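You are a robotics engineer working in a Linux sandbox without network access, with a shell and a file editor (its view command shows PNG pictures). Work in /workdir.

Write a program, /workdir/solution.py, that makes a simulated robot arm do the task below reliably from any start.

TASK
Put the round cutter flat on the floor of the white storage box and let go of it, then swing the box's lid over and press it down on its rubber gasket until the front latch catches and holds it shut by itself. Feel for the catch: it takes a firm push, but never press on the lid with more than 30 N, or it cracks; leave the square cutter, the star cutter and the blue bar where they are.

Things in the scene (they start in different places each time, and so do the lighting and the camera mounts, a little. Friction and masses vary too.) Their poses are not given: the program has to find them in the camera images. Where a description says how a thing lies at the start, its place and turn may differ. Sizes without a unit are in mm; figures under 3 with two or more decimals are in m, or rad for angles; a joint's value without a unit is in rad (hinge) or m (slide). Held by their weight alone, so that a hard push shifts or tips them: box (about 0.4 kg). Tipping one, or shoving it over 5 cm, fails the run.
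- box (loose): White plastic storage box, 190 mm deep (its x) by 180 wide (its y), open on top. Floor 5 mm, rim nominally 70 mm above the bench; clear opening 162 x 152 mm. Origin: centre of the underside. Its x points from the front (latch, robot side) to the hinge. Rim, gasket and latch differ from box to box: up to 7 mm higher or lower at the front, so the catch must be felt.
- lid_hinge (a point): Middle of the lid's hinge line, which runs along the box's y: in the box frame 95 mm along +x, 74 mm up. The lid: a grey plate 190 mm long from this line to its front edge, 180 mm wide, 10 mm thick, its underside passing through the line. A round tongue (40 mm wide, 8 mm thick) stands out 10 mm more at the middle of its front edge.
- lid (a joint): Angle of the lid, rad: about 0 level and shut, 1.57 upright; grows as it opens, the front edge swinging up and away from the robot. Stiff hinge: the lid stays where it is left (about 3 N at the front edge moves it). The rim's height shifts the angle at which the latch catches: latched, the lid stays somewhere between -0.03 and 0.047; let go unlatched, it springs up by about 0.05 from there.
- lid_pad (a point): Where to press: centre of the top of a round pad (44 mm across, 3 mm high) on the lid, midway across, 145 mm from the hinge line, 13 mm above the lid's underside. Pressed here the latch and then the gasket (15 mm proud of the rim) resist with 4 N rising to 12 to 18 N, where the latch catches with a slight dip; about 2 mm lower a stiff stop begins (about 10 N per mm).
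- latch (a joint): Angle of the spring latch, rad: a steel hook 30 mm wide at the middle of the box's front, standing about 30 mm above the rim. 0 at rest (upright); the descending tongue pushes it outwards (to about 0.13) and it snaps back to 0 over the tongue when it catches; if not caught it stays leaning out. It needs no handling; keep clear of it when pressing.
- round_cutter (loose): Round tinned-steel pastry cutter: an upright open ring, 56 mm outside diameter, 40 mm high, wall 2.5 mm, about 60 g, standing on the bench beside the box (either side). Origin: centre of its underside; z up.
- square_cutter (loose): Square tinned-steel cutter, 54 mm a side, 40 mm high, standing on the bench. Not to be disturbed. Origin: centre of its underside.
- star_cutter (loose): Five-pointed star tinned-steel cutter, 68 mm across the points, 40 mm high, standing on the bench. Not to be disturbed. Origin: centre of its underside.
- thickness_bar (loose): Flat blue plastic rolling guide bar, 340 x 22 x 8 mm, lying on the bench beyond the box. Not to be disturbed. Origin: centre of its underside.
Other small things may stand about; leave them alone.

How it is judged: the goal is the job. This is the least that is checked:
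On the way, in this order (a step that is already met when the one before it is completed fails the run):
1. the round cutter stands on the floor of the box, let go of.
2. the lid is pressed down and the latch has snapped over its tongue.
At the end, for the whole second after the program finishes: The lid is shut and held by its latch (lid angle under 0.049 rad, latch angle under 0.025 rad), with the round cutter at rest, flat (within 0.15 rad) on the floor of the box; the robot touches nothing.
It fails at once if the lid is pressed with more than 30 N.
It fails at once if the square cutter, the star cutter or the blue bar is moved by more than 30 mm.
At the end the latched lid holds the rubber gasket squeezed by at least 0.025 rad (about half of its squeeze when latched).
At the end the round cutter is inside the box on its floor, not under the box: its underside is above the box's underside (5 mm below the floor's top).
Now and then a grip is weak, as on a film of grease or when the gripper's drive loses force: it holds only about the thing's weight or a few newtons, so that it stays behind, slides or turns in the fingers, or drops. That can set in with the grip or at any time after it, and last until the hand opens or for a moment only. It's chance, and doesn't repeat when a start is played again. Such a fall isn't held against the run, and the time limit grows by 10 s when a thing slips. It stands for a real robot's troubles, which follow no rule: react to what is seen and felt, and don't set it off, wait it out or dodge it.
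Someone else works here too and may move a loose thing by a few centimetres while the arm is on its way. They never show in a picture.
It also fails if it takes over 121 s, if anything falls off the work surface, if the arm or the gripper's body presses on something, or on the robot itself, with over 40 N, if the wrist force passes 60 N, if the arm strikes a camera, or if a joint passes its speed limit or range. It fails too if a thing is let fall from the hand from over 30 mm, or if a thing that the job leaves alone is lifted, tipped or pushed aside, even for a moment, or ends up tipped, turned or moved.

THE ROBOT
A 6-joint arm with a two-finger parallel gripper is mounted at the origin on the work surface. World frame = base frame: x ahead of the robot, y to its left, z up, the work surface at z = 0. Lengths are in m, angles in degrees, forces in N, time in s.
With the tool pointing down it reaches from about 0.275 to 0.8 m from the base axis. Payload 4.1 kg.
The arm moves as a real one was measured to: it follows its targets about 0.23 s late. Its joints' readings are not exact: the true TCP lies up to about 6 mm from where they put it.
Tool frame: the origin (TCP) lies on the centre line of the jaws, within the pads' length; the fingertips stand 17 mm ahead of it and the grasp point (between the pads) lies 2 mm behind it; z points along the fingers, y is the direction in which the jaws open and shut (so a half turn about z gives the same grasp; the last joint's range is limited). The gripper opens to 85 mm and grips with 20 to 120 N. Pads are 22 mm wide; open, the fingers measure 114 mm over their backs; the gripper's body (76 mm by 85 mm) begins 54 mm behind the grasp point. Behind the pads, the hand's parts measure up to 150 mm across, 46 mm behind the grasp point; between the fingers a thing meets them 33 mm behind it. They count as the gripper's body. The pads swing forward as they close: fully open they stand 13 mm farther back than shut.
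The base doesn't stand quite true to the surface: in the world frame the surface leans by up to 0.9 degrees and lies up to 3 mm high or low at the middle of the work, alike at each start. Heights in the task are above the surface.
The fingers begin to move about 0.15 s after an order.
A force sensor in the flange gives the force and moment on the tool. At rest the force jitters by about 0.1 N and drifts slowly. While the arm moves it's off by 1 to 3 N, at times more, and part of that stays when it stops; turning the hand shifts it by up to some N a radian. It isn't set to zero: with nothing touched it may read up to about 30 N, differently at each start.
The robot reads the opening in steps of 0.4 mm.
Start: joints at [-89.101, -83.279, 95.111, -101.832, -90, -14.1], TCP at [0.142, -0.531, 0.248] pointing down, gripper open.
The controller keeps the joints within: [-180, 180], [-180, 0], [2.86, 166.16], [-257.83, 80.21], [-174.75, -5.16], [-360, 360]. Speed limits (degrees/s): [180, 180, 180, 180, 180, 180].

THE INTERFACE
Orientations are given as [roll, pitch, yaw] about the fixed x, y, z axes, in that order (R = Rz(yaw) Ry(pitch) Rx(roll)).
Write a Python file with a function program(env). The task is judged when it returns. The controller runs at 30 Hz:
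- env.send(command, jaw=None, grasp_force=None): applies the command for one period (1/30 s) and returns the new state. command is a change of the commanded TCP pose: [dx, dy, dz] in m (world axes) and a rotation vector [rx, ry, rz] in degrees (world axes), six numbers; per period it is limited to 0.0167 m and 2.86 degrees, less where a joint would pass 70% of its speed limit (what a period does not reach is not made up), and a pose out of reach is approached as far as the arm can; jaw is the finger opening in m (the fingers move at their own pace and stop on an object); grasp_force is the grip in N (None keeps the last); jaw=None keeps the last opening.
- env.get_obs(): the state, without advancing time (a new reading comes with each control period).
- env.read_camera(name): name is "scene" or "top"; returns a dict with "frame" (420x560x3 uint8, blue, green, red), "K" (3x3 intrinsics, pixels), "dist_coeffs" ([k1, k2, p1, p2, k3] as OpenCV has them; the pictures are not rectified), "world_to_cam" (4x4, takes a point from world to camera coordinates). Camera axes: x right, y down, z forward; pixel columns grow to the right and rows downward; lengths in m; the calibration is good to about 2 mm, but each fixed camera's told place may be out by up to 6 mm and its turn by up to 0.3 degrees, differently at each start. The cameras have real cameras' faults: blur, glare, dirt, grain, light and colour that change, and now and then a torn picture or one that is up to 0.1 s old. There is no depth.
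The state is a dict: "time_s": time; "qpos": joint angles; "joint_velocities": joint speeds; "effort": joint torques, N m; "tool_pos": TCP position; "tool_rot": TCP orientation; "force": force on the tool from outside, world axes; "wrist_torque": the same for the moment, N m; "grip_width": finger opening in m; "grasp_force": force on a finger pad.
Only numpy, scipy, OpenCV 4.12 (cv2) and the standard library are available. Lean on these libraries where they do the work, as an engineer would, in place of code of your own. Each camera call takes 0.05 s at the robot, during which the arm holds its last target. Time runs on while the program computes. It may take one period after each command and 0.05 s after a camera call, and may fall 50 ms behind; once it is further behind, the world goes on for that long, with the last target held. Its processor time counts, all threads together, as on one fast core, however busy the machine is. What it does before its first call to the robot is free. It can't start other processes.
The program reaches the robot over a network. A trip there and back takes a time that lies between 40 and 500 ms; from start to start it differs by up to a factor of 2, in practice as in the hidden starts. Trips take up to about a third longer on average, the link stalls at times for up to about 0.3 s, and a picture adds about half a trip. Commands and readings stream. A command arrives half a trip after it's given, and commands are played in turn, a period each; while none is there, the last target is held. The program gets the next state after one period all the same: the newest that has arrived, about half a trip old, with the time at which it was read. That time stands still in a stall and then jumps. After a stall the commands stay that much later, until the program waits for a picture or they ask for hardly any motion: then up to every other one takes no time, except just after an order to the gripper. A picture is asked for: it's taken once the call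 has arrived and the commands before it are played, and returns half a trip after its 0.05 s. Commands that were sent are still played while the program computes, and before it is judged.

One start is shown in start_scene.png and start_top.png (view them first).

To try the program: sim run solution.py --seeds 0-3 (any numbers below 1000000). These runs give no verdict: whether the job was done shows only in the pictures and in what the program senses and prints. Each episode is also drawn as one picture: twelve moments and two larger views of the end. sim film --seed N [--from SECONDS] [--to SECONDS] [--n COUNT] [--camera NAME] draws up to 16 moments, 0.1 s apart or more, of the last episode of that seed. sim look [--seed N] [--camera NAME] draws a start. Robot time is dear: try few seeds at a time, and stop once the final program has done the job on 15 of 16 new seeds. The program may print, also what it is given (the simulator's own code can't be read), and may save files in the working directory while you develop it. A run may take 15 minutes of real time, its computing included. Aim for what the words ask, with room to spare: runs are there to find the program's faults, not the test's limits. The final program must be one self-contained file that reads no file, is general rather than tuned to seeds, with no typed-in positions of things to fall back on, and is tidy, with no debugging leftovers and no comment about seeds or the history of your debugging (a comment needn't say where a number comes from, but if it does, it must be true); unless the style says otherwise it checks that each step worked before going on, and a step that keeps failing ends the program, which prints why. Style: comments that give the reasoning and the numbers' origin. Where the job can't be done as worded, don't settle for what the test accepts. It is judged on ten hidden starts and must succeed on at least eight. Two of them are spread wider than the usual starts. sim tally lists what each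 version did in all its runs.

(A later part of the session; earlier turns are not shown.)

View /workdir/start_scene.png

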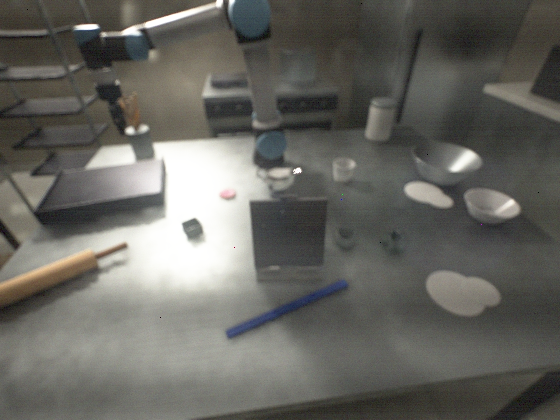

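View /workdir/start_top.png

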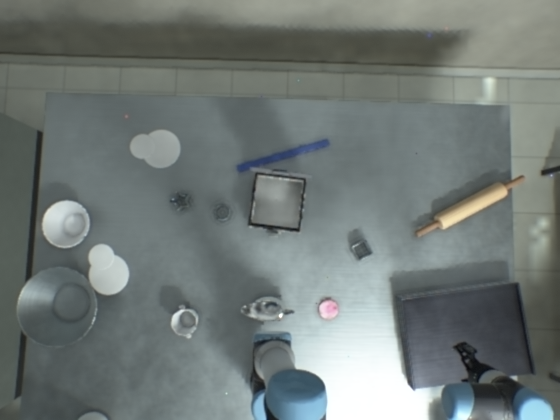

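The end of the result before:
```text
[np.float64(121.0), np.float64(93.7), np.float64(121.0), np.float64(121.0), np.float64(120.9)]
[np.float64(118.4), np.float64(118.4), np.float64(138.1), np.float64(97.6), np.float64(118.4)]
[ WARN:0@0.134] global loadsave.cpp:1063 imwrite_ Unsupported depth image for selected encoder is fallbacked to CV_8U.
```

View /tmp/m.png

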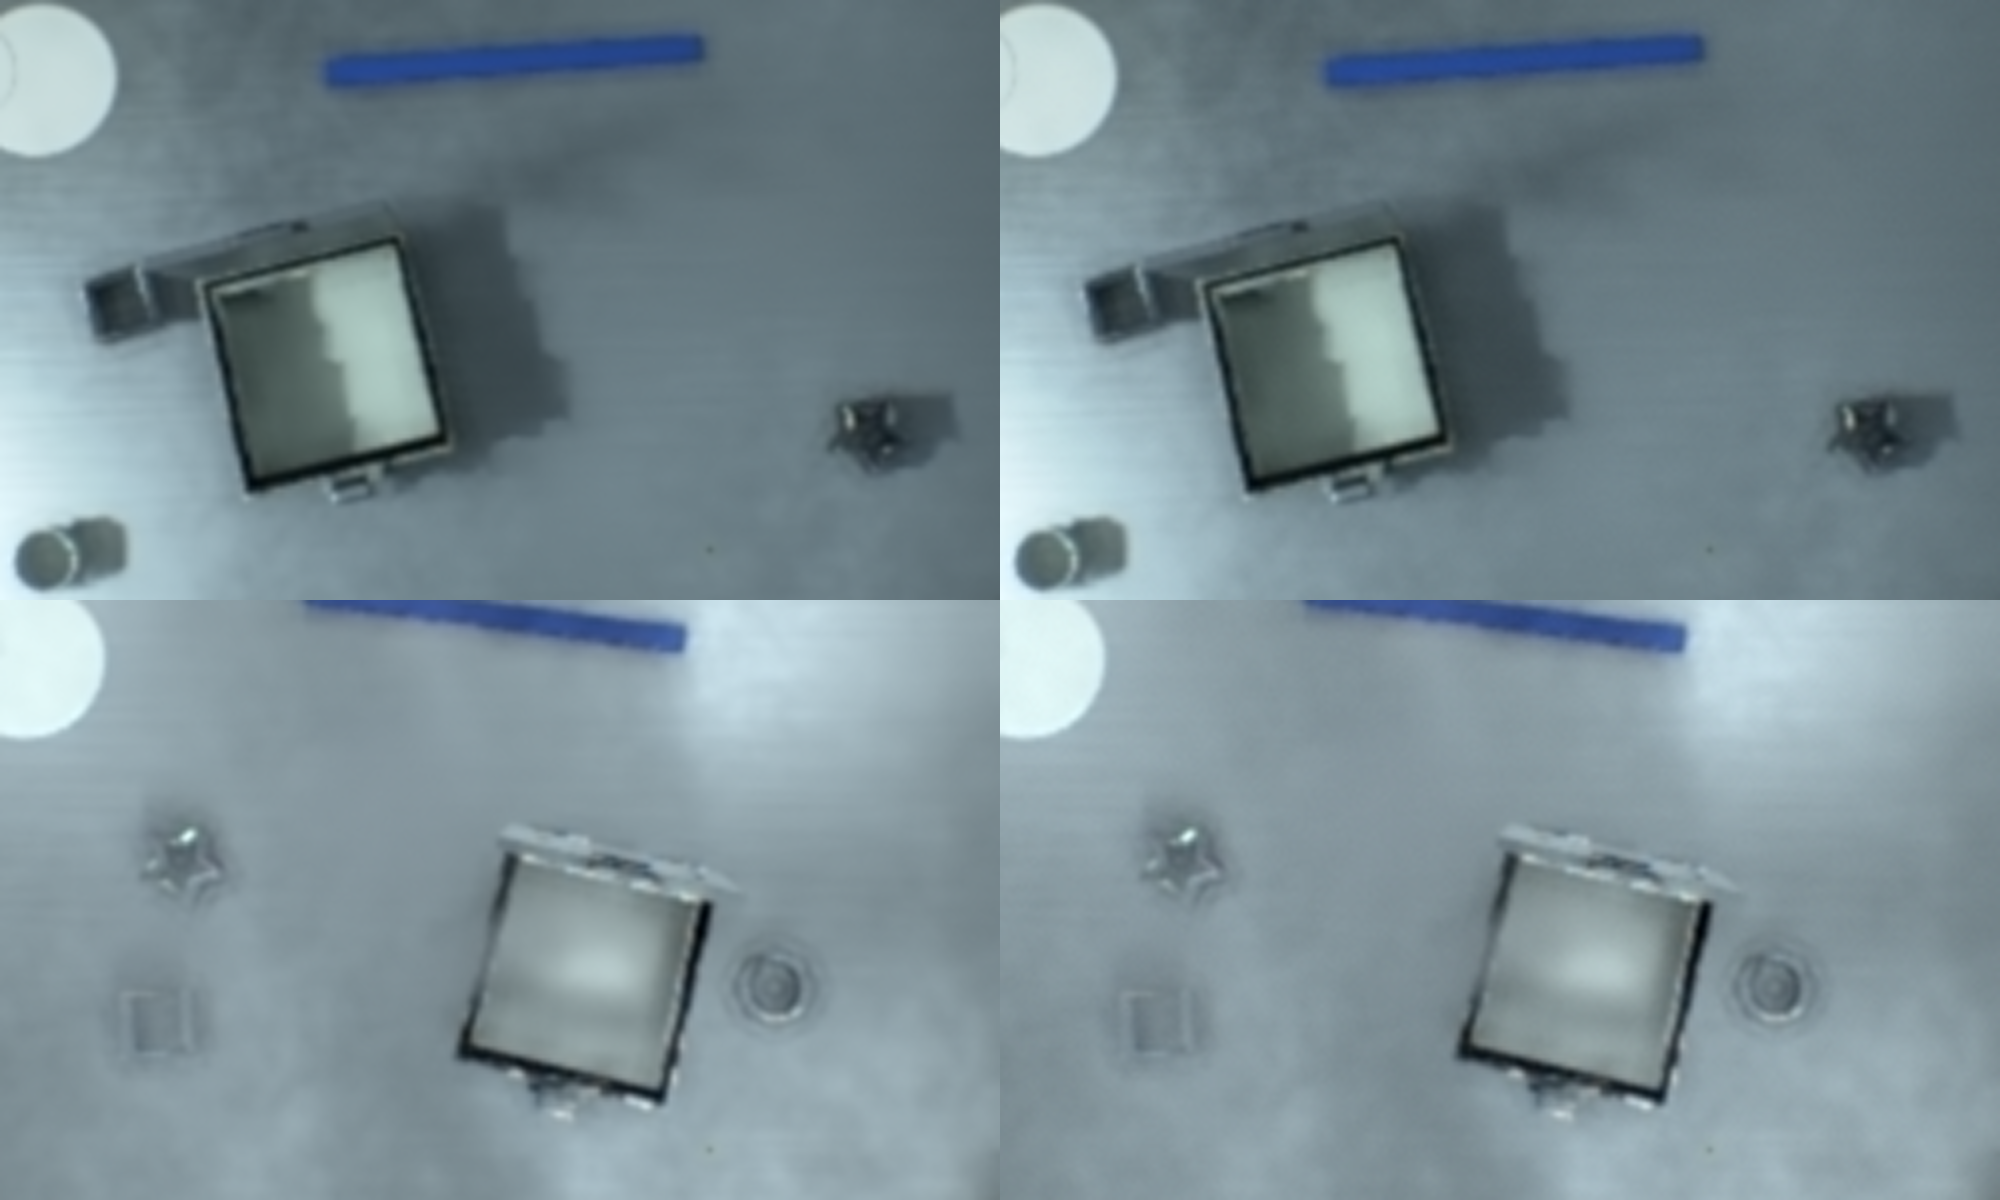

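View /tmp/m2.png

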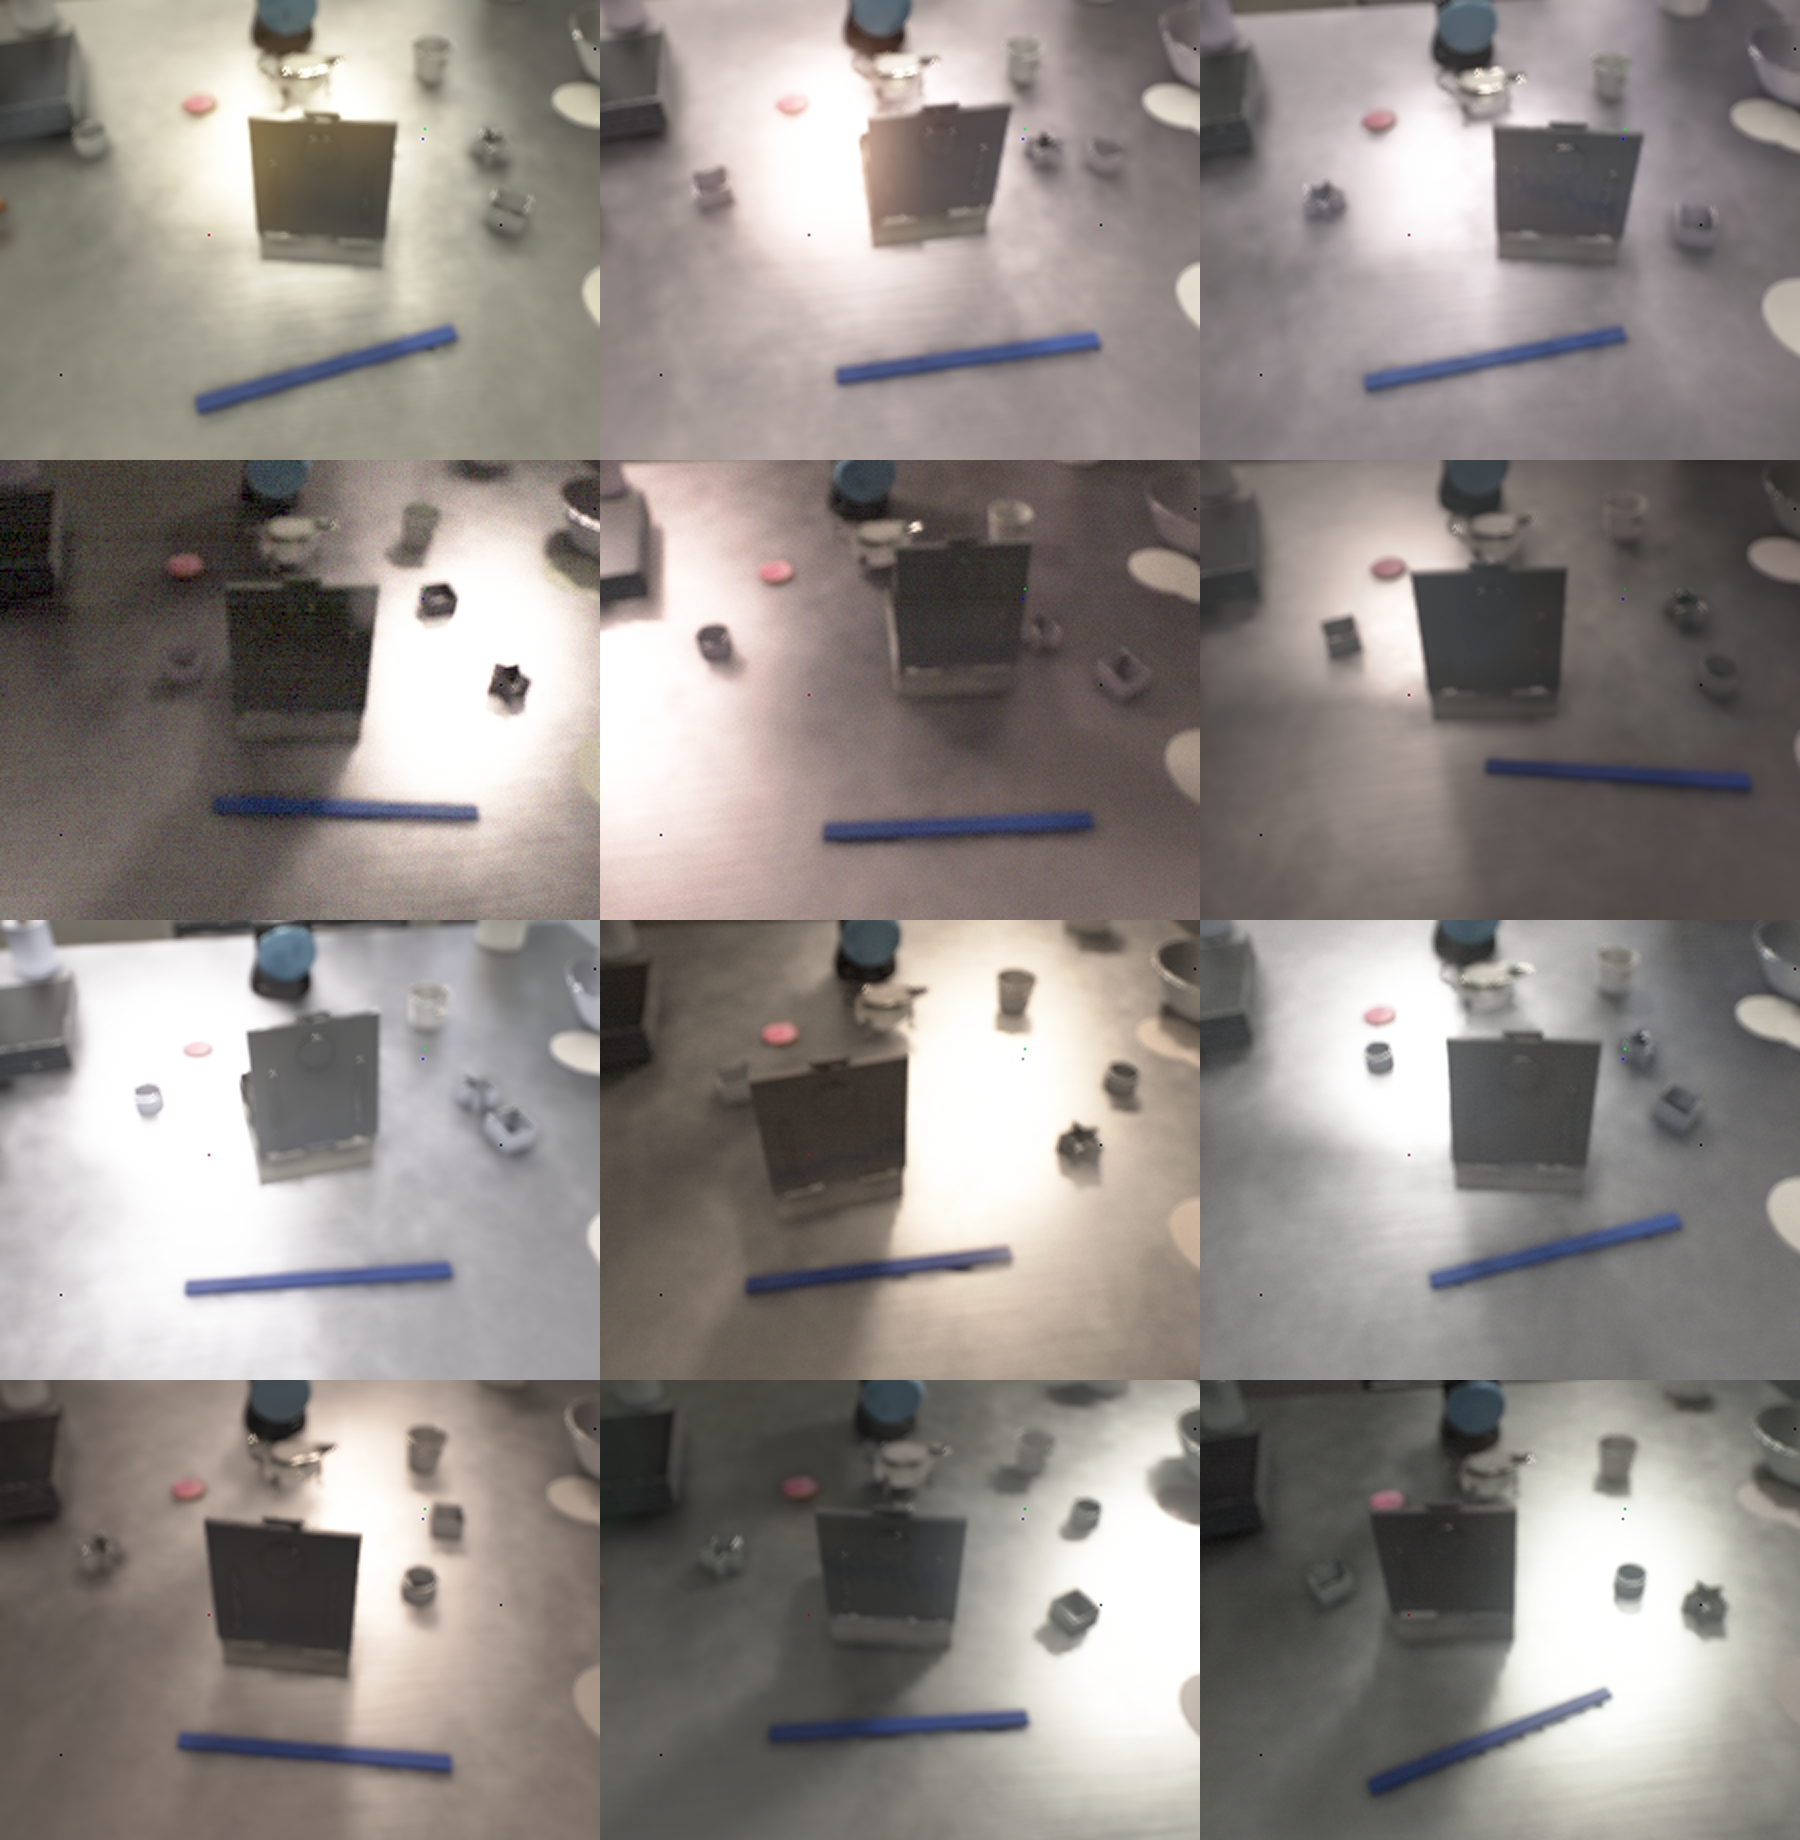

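```bash
cd /workdir; cat > dev/vis.py <<'E'
import cv2, numpy as np
from scipy import ndimage, optimize
from scipy.spatial.transform import Rotation

CELL = 0.002
AREA_X, AREA_Y = (0.24, 0.90), (-0.52, 0.52)

class View:
    def __init__(self, shots):
        s = shots[0]
        self.K, self.dist, self.pose = s["K"], s["dist_coeffs"], s["world_to_cam"]
        fr = np.array([x["frame"] for x in shots], np.float32)
        fr *= (np.median(fr.mean((1,2,3))) / fr.mean((1,2,3)))[:,None,None,None]
        self.colour = np.median(fr, 0)
        self.log = np.log(cv2.cvtColor(self.colour, cv2.COLOR_BGR2GRAY) + 8)
    def project(self, p):
        c = p @ self.pose[:3,:3].T + self.pose[:3,3]
        xy = c[..., :2] / c[..., 2:]
        r2 = (xy**2).sum(-1, keepdims=True)
        k1,k2,_,_,k3 = self.dist
        xy = xy * (1 + r2*(k1 + r2*(k2 + r2*k3)))
        return xy * self.K[[0,1],[0,1]] + self.K[:2,2]
    def sample(self, p, img=None):
        uv = self.project(p)
        return ndimage.map_coordinates(self.log if img is None else img, [uv[...,1], uv[...,0]], order=1, mode='nearest')
    def plan(self, z, img=None):
        x, y = np.meshgrid(np.arange(*AREA_X, CELL), np.arange(*AREA_Y, CELL), indexing='ij')
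        uv = self.project(np.dstack([x,y,np.full_like(x,z)])).astype(np.float32)
        return cv2.remap(self.log if img is None else img, uv, None, cv2.INTER_CUBIC, borderMode=cv2.BORDER_REPLICATE)

def cell_xy(ij): return np.array([AREA_X[0], AREA_Y[0]]) + CELL*np.asarray(ij)

def line_field(plan, s=1.0):
    g = cv2.GaussianBlur(plan, (0,0), s)
    d = lambda a,b: cv2.Sobel(g, cv2.CV_32F, b, a, ksize=3)
    grad = (d(1,0) + 1j*d(0,1))/8
    hxx,hyy,hxy = d(2,0)/4, d(0,2)/4, d(1,1)/4
    ridge = ((hxx-hyy) + 2j*hxy)*(hxx+hyy)
    f = grad**2 + 4*ridge
    e = np.abs(f)
    floor = 4*np.median(e)
    return f/(e + floor + 0.15*cv2.GaussianBlur(e,(0,0),6))

def outline_kernel(corners, width=0.003):
    n = 22
    g = np.stack(np.meshgrid(*[np.arange(-n,n+1)*CELL]*2, indexing='ij'), -1)
    g = g[...,0]+1j*g[...,1]
    a, b = corners, np.roll(corners,-1)
    t = np.linspace(0.1,0.9,max(1,60//len(a)))[:,None]
    pts = (a + t*(b-a)); nor = np.broadcast_to(-((b-a)/abs(b-a))**2, pts.shape)
    w = np.exp(-abs(g[...,None]-pts.ravel())**2/(2*width**2))
    return (w@nor.ravel()/w.sum()).astype(np.complex64)

def polygon(radii, n, turn):
    return np.resize(radii, n)*np.exp(1j*(turn+2*np.pi*np.arange(n)/n))
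KERNELS = {
 'round': [outline_kernel(polygon([0.025],60,0),0.004)],
 'square': [outline_kernel(polygon([0.025*2**.5],4,t),0.004) for t in np.arange(12)*np.pi/24],
 'star': [outline_kernel(polygon([0.033,0.016],10,t)) for t in np.arange(10)*np.pi/25]}

def match(f, k):
    return cv2.filter2D(np.ascontiguousarray(f.real), -1, np.ascontiguousarray(k.real)) + cv2.filter2D(np.ascontiguousarray(f.imag), -1, np.ascontiguousarray(k.imag))
def shape_scores(view):
    f = line_field(view.plan(0.034)).astype(np.complex64)
    return {n: np.max([match(f,k) for k in ks],0) for n,ks in KERNELS.items()}
E
cat > dev/t1.py <<'E'
import sys; sys.path.insert(0,'dev')
from vis import *
import pickle,glob,time
caps=[pickle.load(open(f,'rb')) for f in sorted(glob.glob('data/cap*'))]
def views():
    for s in range(62):
        if s<2: yield s,View(caps[s]['top'][:1])
        else: yield s,View([dict(caps[0]['top'][0],frame=cv2.imread(f'looks/top_{s}.png'))])
if __name__=='__main__':
  T=[]
  for s,v in views():
    t=time.process_time(); S=shape_scores(v); t=time.process_time()-t
    P=v.plan(0.034); row=[]; txt=f'{s} {t:.2f}'
    for n in S:
        m=S[n].copy()
        for r in range(3 if n=='round' else 1):
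            ij=np.unravel_index(m.argmax(),m.shape)
            txt+=f' | {n[:2]} {cell_xy(ij).round(2)} '+'/'.join('%.2f'%S[k][max(0,ij[0]-3):ij[0]+4,max(0,ij[1]-3):ij[1]+4].max() for k in S)
            cv2.circle(m,(int(ij[1]),int(ij[0])),15,0,-1)
            c=cv2.getRectSubPix(P,(56,56),(float(ij[1]),float(ij[0])))
            c=cv2.resize(cv2.normalize(c,None,0,255,cv2.NORM_MINMAX).astype(np.uint8),(90,90),interpolation=cv2.INTER_CUBIC)
            cv2.putText(c,f'{s} {S[n][ij]:.2f}',(0,10),0,0.4,255)
            row.append(c)
    T.append(np.hstack(row+[np.zeros((90,10),np.uint8)])); print(txt)
  T+= [T[0]*0]*2
  cv2.imwrite('/tmp/m.png',np.hstack([np.vstack(T[k:k+16]) for k in range(0,64,16)]))
E
python3 dev/t1.py
```

View /tmp/m.png

```text
0 2.32 | ro [0.37 0.41] 0.78/0.55/-0.05 | ro [0.58 0.35] 0.52/0.71/0.05 | ro [0.38 0.36] 0.52/0.60/0.19 | sq [0.59 0.35] 0.52/0.71/0.02 | st [ 0.46 -0.3 ] 0.25/0.32/0.39
1 2.17 | ro [ 0.51 -0.23] 0.65/0.49/-0.05 | ro [ 0.26 -0.19] 0.45/0.37/0.00 | ro [ 0.53 -0.08] 0.40/0.31/-0.04 | sq [0.48 0.29] 0.37/0.55/0.05 | st [0.62 0.27] 0.16/0.26/0.46
2 2.18 | ro [ 0.35 -0.34] 0.67/0.50/-0.05 | ro [0.26 0.08] 0.37/0.27/0.09 | ro [0.25 0.02] 0.36/0.32/0.06 | sq [ 0.35 -0.34] 0.67/0.50/-0.05 | st [0.26 0.11] -0.03/0.05/0.33
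3 2.13 | ro [0.53 0.33] 0.75/0.51/-0.08 | ro [ 0.27 -0.19] 0.52/0.46/-0.03 | ro [ 0.5  -0.31] 0.44/0.53/0.03 | sq [ 0.5  -0.32] 0.44/0.53/0.03 | st [0.51 0.24] 0.21/0.25/0.42
4 2.13 | ro [0.43 0.21] 0.63/0.42/-0.01 | ro [0.62 0.3 ] 0.45/0.56/0.04 | ro [ 0.25 -0.17] 0.42/0.46/0.05 | sq [0.62 0.3 ] 0.45/0.56/0.04 | st [0.73 0.14] 0.02/0.15/0.33
5 2.13 | ro [ 0.54 -0.17] 0.73/0.52/-0.05 | ro [ 0.58 -0.2 ] 0.42/0.45/0.13 | ro [0.43 0.28] 0.41/0.60/0.05 | sq [0.43 0.29] 0.41/0.60/0.08 | st [0.64 0.33] 0.10/0.17/0.34
6 2.14 | ro [ 0.44 -0.26] 0.61/0.45/0.00 | ro [0.63 0.36] 0.41/0.52/0.01 | ro [0.25 0.03] 0.38/0.42/0.15 | sq [0.63 0.37] 0.41/0.52/0.01 | st [0.51 0.28] 0.16/0.21/0.28
7 2.13 | ro [0.65 0.29] 0.72/0.51/-0.06 | ro [ 0.25 -0.17] 0.37/0.40/0.03 | ro [ 0.44 -0.26] 0.34/0.55/0.10 | sq [ 0.44 -0.26] 0.34/0.55/0.10 | st [0.49 0.31] 0.20/0.27/0.43
8 2.14 | ro [ 0.41 -0.22] 0.58/0.45/0.02 | ro [0.59 0.34] 0.56/0.64/0.06 | ro [ 0.26 -0.16] 0.34/0.34/0.08 | sq [0.59 0.35] 0.56/0.64/0.03 | st [0.49 0.33] 0.20/0.25/0.40
9 2.12 | ro [0.48 0.41] 0.66/0.47/-0.02 | ro [ 0.41 -0.24] 0.43/0.53/0.08 | ro [ 0.26 -0.18] 0.34/0.29/0.06 | sq [ 0.41 -0.24] 0.43/0.53/0.04 | st [0.62 0.29] 0.13/0.25/0.38
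10 2.18 | ro [ 0.42 -0.15] 0.63/0.44/-0.03 | ro [ 0.28 -0.15] 0.51/0.46/-0.01 | ro [0.26 0.32] 0.47/0.35/0.02 | sq [0.62 0.31] 0.33/0.52/0.12 | st [0.47 0.29] 0.19/0.23/0.40
11 2.13 | ro [0.56 0.18] 0.69/0.52/-0.07 | ro [0.41 0.27] 0.45/0.62/0.14 | ro [0.46 0.26] 0.36/0.36/0.12 | sq [0.41 0.27] 0.45/0.62/0.14 | st [ 0.43 -0.32] 0.19/0.25/0.38
12 2.13 | ro [0.4  0.37] 0.78/0.53/-0.04 | ro [0.42 0.33] 0.48/0.56/0.20 | ro [0.63 0.27] 0.45/0.67/0.04 | sq [0.63 0.27] 0.45/0.67/0.04 | st [ 0.45 -0.28] 0.29/0.34/0.36
13 2.15 | ro [0.57 0.22] 0.65/0.42/-0.04 | ro [ 0.27 -0.18] 0.36/0.31/0.02 | ro [0.26 0.05] 0.35/0.31/0.09 | sq [ 0.48 -0.11] 0.31/0.43/0.00 | st [0.63 0.32] 0.13/0.19/0.35
14 2.13 | ro [ 0.59 -0.21] 0.74/0.50/-0.05 | ro [ 0.27 -0.16] 0.47/0.42/-0.03 | ro [0.54 0.27] 0.37/0.32/0.14 | sq [0.63 0.3 ] 0.37/0.63/0.06 | st [0.51 0.29] 0.15/0.27/0.38
15 2.15 | ro [ 0.4 -0.2] 0.67/0.48/0.01 | ro [ 0.42 -0.22] 0.45/0.40/0.04 | ro [0.27 0.25] 0.43/0.39/0.08 | sq [0.47 0.24] 0.40/0.70/0.03 | st [0.61 0.27] 0.10/0.24/0.45
16 2.15 | ro [0.43 0.3 ] 0.68/0.46/0.01 | ro [0.46 0.27] 0.45/0.37/0.07 | ro [0.61 0.3 ] 0.39/0.51/0.10 | sq [0.61 0.3 ] 0.39/0.51/0.10 | st [ 0.44 -0.3 ] 0.24/0.34/0.37
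17 2.15 | ro [0.55 0.27] 0.70/0.49/-0.05 | ro [0.26 0.01] 0.51/0.42/0.03 | ro [0.45 0.25] 0.47/0.61/0.09 | sq [0.45 0.25] 0.47/0.61/0.13 | st [ 0.47 -0.3 ] 0.21/0.27/0.37
18 2.12 | ro [0.62 0.33] 0.74/0.47/-0.07 | ro [ 0.27 -0.18] 0.53/0.45/0.00 | ro [0.26 0.29] 0.42/0.33/0.01 | sq [0.53 0.28] 0.40/0.52/0.12 | st [ 0.47 -0.31] 0.26/0.29/0.34
19 2.13 | ro [0.56 0.28] 0.69/0.48/-0.06 | ro [0.27 0.31] 0.35/0.40/0.07 | ro [0.63 0.38] 0.34/0.50/0.13 | sq [0.64 0.37] 0.34/0.50/0.06 | st [ 0.47 -0.25] 0.23/0.31/0.31
20 2.15 | ro [ 0.43 -0.16] 0.67/0.47/-0.00 | ro [ 0.27 -0.16] 0.47/0.40/0.01 | ro [0.61 0.31] 0.45/0.59/0.07 | sq [0.61 0.31] 0.45/0.59/0.05 | st [0.5  0.27] 0.16/0.22/0.46
21 2.16 | ro [0.61 0.24] 0.65/0.51/-0.04 | ro [0.64 0.25] 0.46/0.44/0.05 | ro [ 0.48 -0.24] 0.37/0.49/0.05 | sq [0.61 0.24] 0.65/0.51/-0.04 | st [0.43 0.35] 0.15/0.27/0.45
22 2.15 | ro [ 0.51 -0.28] 0.69/0.47/0.01 | ro [0.47 0.27] 0.49/0.67/0.05 | ro [ 0.27 -0.43] 0.36/0.28/0.03 | sq [0.47 0.27] 0.49/0.67/0.00 | st [0.59 0.26] 0.10/0.24/0.42
23 2.13 | ro [0.63 0.24] 0.64/0.50/-0.04 | ro [0.52 0.3 ] 0.44/0.59/0.05 | ro [ 0.27 -0.17] 0.41/0.34/0.05 | sq [0.52 0.3 ] 0.44/0.59/0.05 | st [ 0.49 -0.3 ] 0.18/0.25/0.31
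24 2.14 | ro [0.37 0.28] 0.67/0.45/0.00 | ro [0.4  0.29] 0.49/0.40/0.05 | ro [ 0.44 -0.29] 0.37/0.36/0.13 | sq [ 0.43 -0.3 ] 0.34/0.51/0.04 | st [0.67 0.25] 0.15/0.26/0.43
25 2.14 | ro [ 0.37 -0.33] 0.54/0.43/0.03 | ro [ 0.28 -0.17] 0.42/0.37/0.03 | ro [0.61 0.32] 0.38/0.58/0.15 | sq [0.61 0.32] 0.38/0.58/0.10 | st [0.49 0.24] 0.13/0.23/0.44
26 2.14 | ro [0.68 0.24] 0.71/0.50/-0.02 | ro [0.47 0.3 ] 0.47/0.63/0.03 | ro [ 0.27 -0.17] 0.45/0.40/0.01 | sq [0.47 0.3 ] 0.46/0.63/0.02 | st [0.27 0.08] -0.05/0.12/0.31
27 2.15 | ro [0.61 0.4 ] 0.69/0.50/0.00 | ro [ 0.27 -0.19] 0.49/0.39/-0.05 | ro [0.28 0.01] 0.47/0.37/0.03 | sq [0.62 0.3 ] 0.40/0.55/-0.01 | st [ 0.47 -0.3 ] 0.19/0.23/0.43
28 2.14 | ro [0.57 0.19] 0.53/0.39/-0.01 | ro [ 0.41 -0.26] 0.41/0.53/0.04 | ro [ 0.25 -0.18] 0.41/0.43/0.07 | sq [ 0.41 -0.26] 0.41/0.53/0.04 | st [0.47 0.3 ] 0.21/0.27/0.38
29 2.17 | ro [0.57 0.27] 0.70/0.47/-0.03 | ro [0.48 0.23] 0.47/0.63/0.05 | ro [ 0.25 -0.01] 0.34/0.37/0.17 | sq [0.48 0.23] 0.47/0.63/0.06 | st [ 0.4  -0.29] 0.14/0.23/0.41
30 2.16 | ro [0.39 0.27] 0.76/0.49/-0.07 | ro [ 0.48 -0.3 ] 0.52/0.62/0.06 | ro [ 0.52 -0.32] 0.40/0.44/0.07 | sq [ 0.48 -0.29] 0.52/0.62/0.06 | st [0.64 0.34] 0.25/0.32/0.39
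31 2.15 | ro [0.66 0.26] 0.61/0.41/-0.03 | ro [ 0.25 -0.14] 0.40/0.45/0.06 | ro [ 0.5  -0.24] 0.37/0.59/0.07 | sq [ 0.5  -0.24] 0.37/0.59/0.09 | st [0.45 0.29] 0.20/0.21/0.36
32 2.15 | ro [ 0.41 -0.32] 0.58/0.49/0.04 | ro [0.66 0.35] 0.51/0.61/0.04 | ro [ 0.28 -0.19] 0.43/0.38/-0.01 | sq [0.66 0.35] 0.51/0.61/0.07 | st [0.48 0.31] 0.19/0.24/0.38
33 2.15 | ro [0.58 0.37] 0.71/0.49/-0.02 | ro [0.27 0.02] 0.50/0.35/0.05 | ro [ 0.46 -0.27] 0.50/0.58/0.01 | sq [ 0.46 -0.27] 0.50/0.58/0.01 | st [0.51 0.31] 0.13/0.24/0.45
34 2.14 | ro [ 0.47 -0.37] 0.73/0.51/-0.05 | ro [0.46 0.35] 0.52/0.64/0.04 | ro [ 0.34 -0.4 ] 0.36/0.44/0.07 | sq [0.46 0.35] 0.52/0.64/0.02 | st [0.64 0.27] 0.28/0.26/0.35
35 2.15 | ro [0.55 0.21] 0.67/0.53/-0.04 | ro [ 0.5  -0.27] 0.35/0.55/0.06 | ro [ 0.54 -0.07] 0.31/0.28/0.02 | sq [ 0.49 -0.28] 0.35/0.55/0.05 | st [0.62 0.27] 0.18/0.30/0.42
36 2.13 | ro [0.62 0.27] 0.61/0.47/-0.03 | ro [ 0.26 -0.15] 0.50/0.39/-0.03 | ro [0.47 0.33] 0.48/0.62/0.02 | sq [0.46 0.33] 0.48/0.62/0.02 | st [ 0.44 -0.29] 0.24/0.26/0.33
37 2.14 | ro [ 0.52 -0.41] 0.74/0.50/-0.06 | ro [0.47 0.27] 0.46/0.63/0.00 | ro [ 0.25 -0.19] 0.32/0.38/0.07 | sq [0.47 0.27] 0.46/0.63/0.02 | st [0.62 0.28] 0.19/0.33/0.30
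38 2.15 | ro [0.55 0.23] 0.70/0.47/-0.01 | ro [ 0.27 -0.19] 0.55/0.45/-0.05 | ro [0.69 0.32] 0.50/0.68/0.04 | sq [0.69 0.32] 0.50/0.68/0.02 | st [ 0.69 -0.19] -0.03/0.02/0.30
39 2.16 | ro [ 0.48 -0.34] 0.69/0.53/-0.05 | ro [0.64 0.27] 0.49/0.62/-0.01 | ro [ 0.26 -0.17] 0.47/0.39/-0.00 | sq [0.64 0.27] 0.49/0.62/-0.01 | st [0.45 0.35] 0.14/0.24/0.43
40 2.14 | ro [ 0.4  -0.25] 0.56/0.52/0.03 | ro [0.45 0.28] 0.40/0.51/0.04 | ro [0.59 0.32] 0.37/0.44/0.12 | sq [ 0.39 -0.26] 0.56/0.52/0.03 | st [0.58 0.31] 0.31/0.32/0.30
41 2.17 | ro [0.56 0.23] 0.66/0.49/-0.03 | ro [0.46 0.31] 0.46/0.50/0.08 | ro [0.59 0.23] 0.41/0.47/0.05 | sq [0.46 0.31] 0.46/0.50/0.10 | st [ 0.49 -0.31] 0.25/0.25/0.29
42 2.17 | ro [0.39 0.39] 0.73/0.50/-0.05 | ro [ 0.45 -0.24] 0.46/0.52/0.01 | ro [ 0.27 -0.15] 0.45/0.37/0.01 | sq [ 0.45 -0.24] 0.46/0.52/-0.01 | st [0.65 0.32] 0.16/0.22/0.42
43 2.16 | ro [0.54 0.2 ] 0.67/0.47/-0.00 | ro [ 0.45 -0.32] 0.39/0.51/0.01 | ro [ 0.26 -0.17] 0.38/0.35/0.04 | sq [ 0.45 -0.32] 0.39/0.51/0.01 | st [0.61 0.27] 0.18/0.26/0.39
44 2.16 | ro [0.55 0.43] 0.73/0.50/-0.02 | ro [ 0.26 -0.19] 0.40/0.37/0.06 | ro [ 0.48 -0.28] 0.40/0.53/0.06 | sq [ 0.48 -0.28] 0.40/0.53/0.06 | st [0.42 0.34] 0.24/0.25/0.29
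45 2.26 | ro [0.39 0.2 ] 0.56/0.45/0.00 | ro [0.26 0.01] 0.42/0.29/0.06 | ro [0.61 0.26] 0.40/0.51/0.10 | sq [0.61 0.26] 0.40/0.51/0.11 | st [ 0.44 -0.33] 0.14/0.20/0.44
46 2.17 | ro [0.55 0.17] 0.70/0.49/-0.08 | ro [ 0.28 -0.18] 0.54/0.48/-0.02 | ro [0.28 0.01] 0.44/0.41/0.02 | sq [ 0.52 -0.26] 0.33/0.50/0.12 | st [0.65 0.25] 0.20/0.34/0.44
47 2.28 | ro [0.55 0.33] 0.71/0.50/-0.07 | ro [0.64 0.32] 0.45/0.63/0.06 | ro [0.26 0.  ] 0.44/0.34/0.03 | sq [0.65 0.32] 0.45/0.63/0.05 | st [ 0.48 -0.32] 0.21/0.23/0.44
48 2.18 | ro [0.41 0.24] 0.69/0.48/-0.03 | ro [ 0.26 -0.19] 0.51/0.38/-0.00 | ro [0.27 0.01] 0.47/0.39/0.02 | sq [ 0.44 -0.31] 0.43/0.59/0.02 | st [0.65 0.29] 0.22/0.30/0.37
49 2.27 | ro [ 0.39 -0.42] 0.79/0.54/-0.07 | ro [0.45 0.25] 0.59/0.73/0.02 | ro [ 0.51 -0.5 ] 0.39/0.30/0.02 | sq [0.45 0.25] 0.59/0.73/0.02 | st [0.62 0.29] 0.19/0.30/0.40
50 2.18 | ro [0.53 0.32] 0.60/0.51/0.02 | ro [ 0.42 -0.31] 0.46/0.61/0.03 | ro [ 0.26 -0.18] 0.44/0.36/0.01 | sq [ 0.42 -0.31] 0.46/0.61/0.03 | st [0.41 0.34] 0.19/0.31/0.43
51 2.17 | ro [0.6  0.28] 0.66/0.47/-0.01 | ro [ 0.48 -0.3 ] 0.36/0.59/0.12 | ro [0.55 0.03] 0.34/0.27/0.01 | sq [ 0.47 -0.31] 0.36/0.59/0.13 | st [0.46 0.33] 0.16/0.24/0.34
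52 2.17 | ro [0.48 0.27] 0.61/0.47/0.01 | ro [0.59 0.36] 0.35/0.32/0.03 | ro [ 0.25 -0.15] 0.32/0.31/0.05 | sq [0.58 0.34] 0.32/0.54/0.06 | st [ 0.41 -0.22] 0.12/0.19/0.34
53 2.15 | ro [0.56 0.44] 0.64/0.46/0.02 | ro [ 0.28 -0.17] 0.52/0.43/-0.02 | ro [ 0.52 -0.24] 0.51/0.57/0.05 | sq [ 0.52 -0.24] 0.51/0.57/0.05 | st [0.67 0.35] 0.27/0.32/0.41
54 2.14 | ro [0.57 0.24] 0.53/0.43/0.03 | ro [ 0.27 -0.18] 0.50/0.44/-0.01 | ro [0.27 0.01] 0.38/0.34/-0.01 | sq [0.65 0.33] 0.31/0.50/0.02 | st [ 0.47 -0.24] 0.18/0.27/0.35
55 2.15 | ro [0.59 0.36] 0.66/0.47/-0.05 | ro [ 0.27 -0.17] 0.49/0.43/0.01 | ro [ 0.48 -0.24] 0.42/0.50/0.07 | sq [ 0.48 -0.24] 0.42/0.50/0.07 | st [0.46 0.32] 0.14/0.24/0.43
56 2.23 | ro [ 0.54 -0.19] 0.55/0.41/0.03 | ro [0.65 0.28] 0.49/0.59/0.04 | ro [ 0.27 -0.18] 0.45/0.39/0.01 | sq [0.65 0.29] 0.49/0.59/0.06 | st [0.45 0.31] 0.19/0.22/0.41
57 2.13 | ro [0.56 0.35] 0.76/0.54/-0.08 | ro [ 0.26 -0.2 ] 0.46/0.37/-0.00 | ro [ 0.47 -0.34] 0.43/0.57/0.05 | sq [ 0.47 -0.34] 0.43/0.57/0.05 | st [0.64 0.29] 0.24/0.31/0.37
58 2.14 | ro [ 0.41 -0.32] 0.67/0.48/-0.00 | ro [0.62 0.27] 0.43/0.39/0.08 | ro [0.5  0.05] 0.36/0.51/0.04 | sq [0.62 0.29] 0.39/0.60/0.02 | st [0.47 0.29] 0.26/0.37/0.38
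59 2.14 | ro [0.57 0.41] 0.58/0.44/-0.04 | ro [ 0.43 -0.24] 0.40/0.51/0.06 | ro [ 0.25 -0.14] 0.34/0.37/0.05 | sq [ 0.43 -0.25] 0.40/0.51/0.06 | st [0.58 0.29] 0.23/0.25/0.40
60 2.18 | ro [0.65 0.34] 0.68/0.47/-0.03 | ro [ 0.27 -0.17] 0.48/0.44/-0.02 | ro [0.55 0.29] 0.42/0.51/0.05 | sq [0.55 0.29] 0.42/0.51/0.08 | st [ 0.52 -0.32] 0.29/0.32/0.27
61 2.17 | ro [0.37 0.38] 0.73/0.49/-0.04 | ro [ 0.25 -0.15] 0.36/0.41/0.07 | ro [ 0.45 -0.24] 0.36/0.31/0.07 | sq [ 0.44 -0.25] 0.33/0.61/0.06 | st [0.63 0.35] 0.18/0.29/0.36
```

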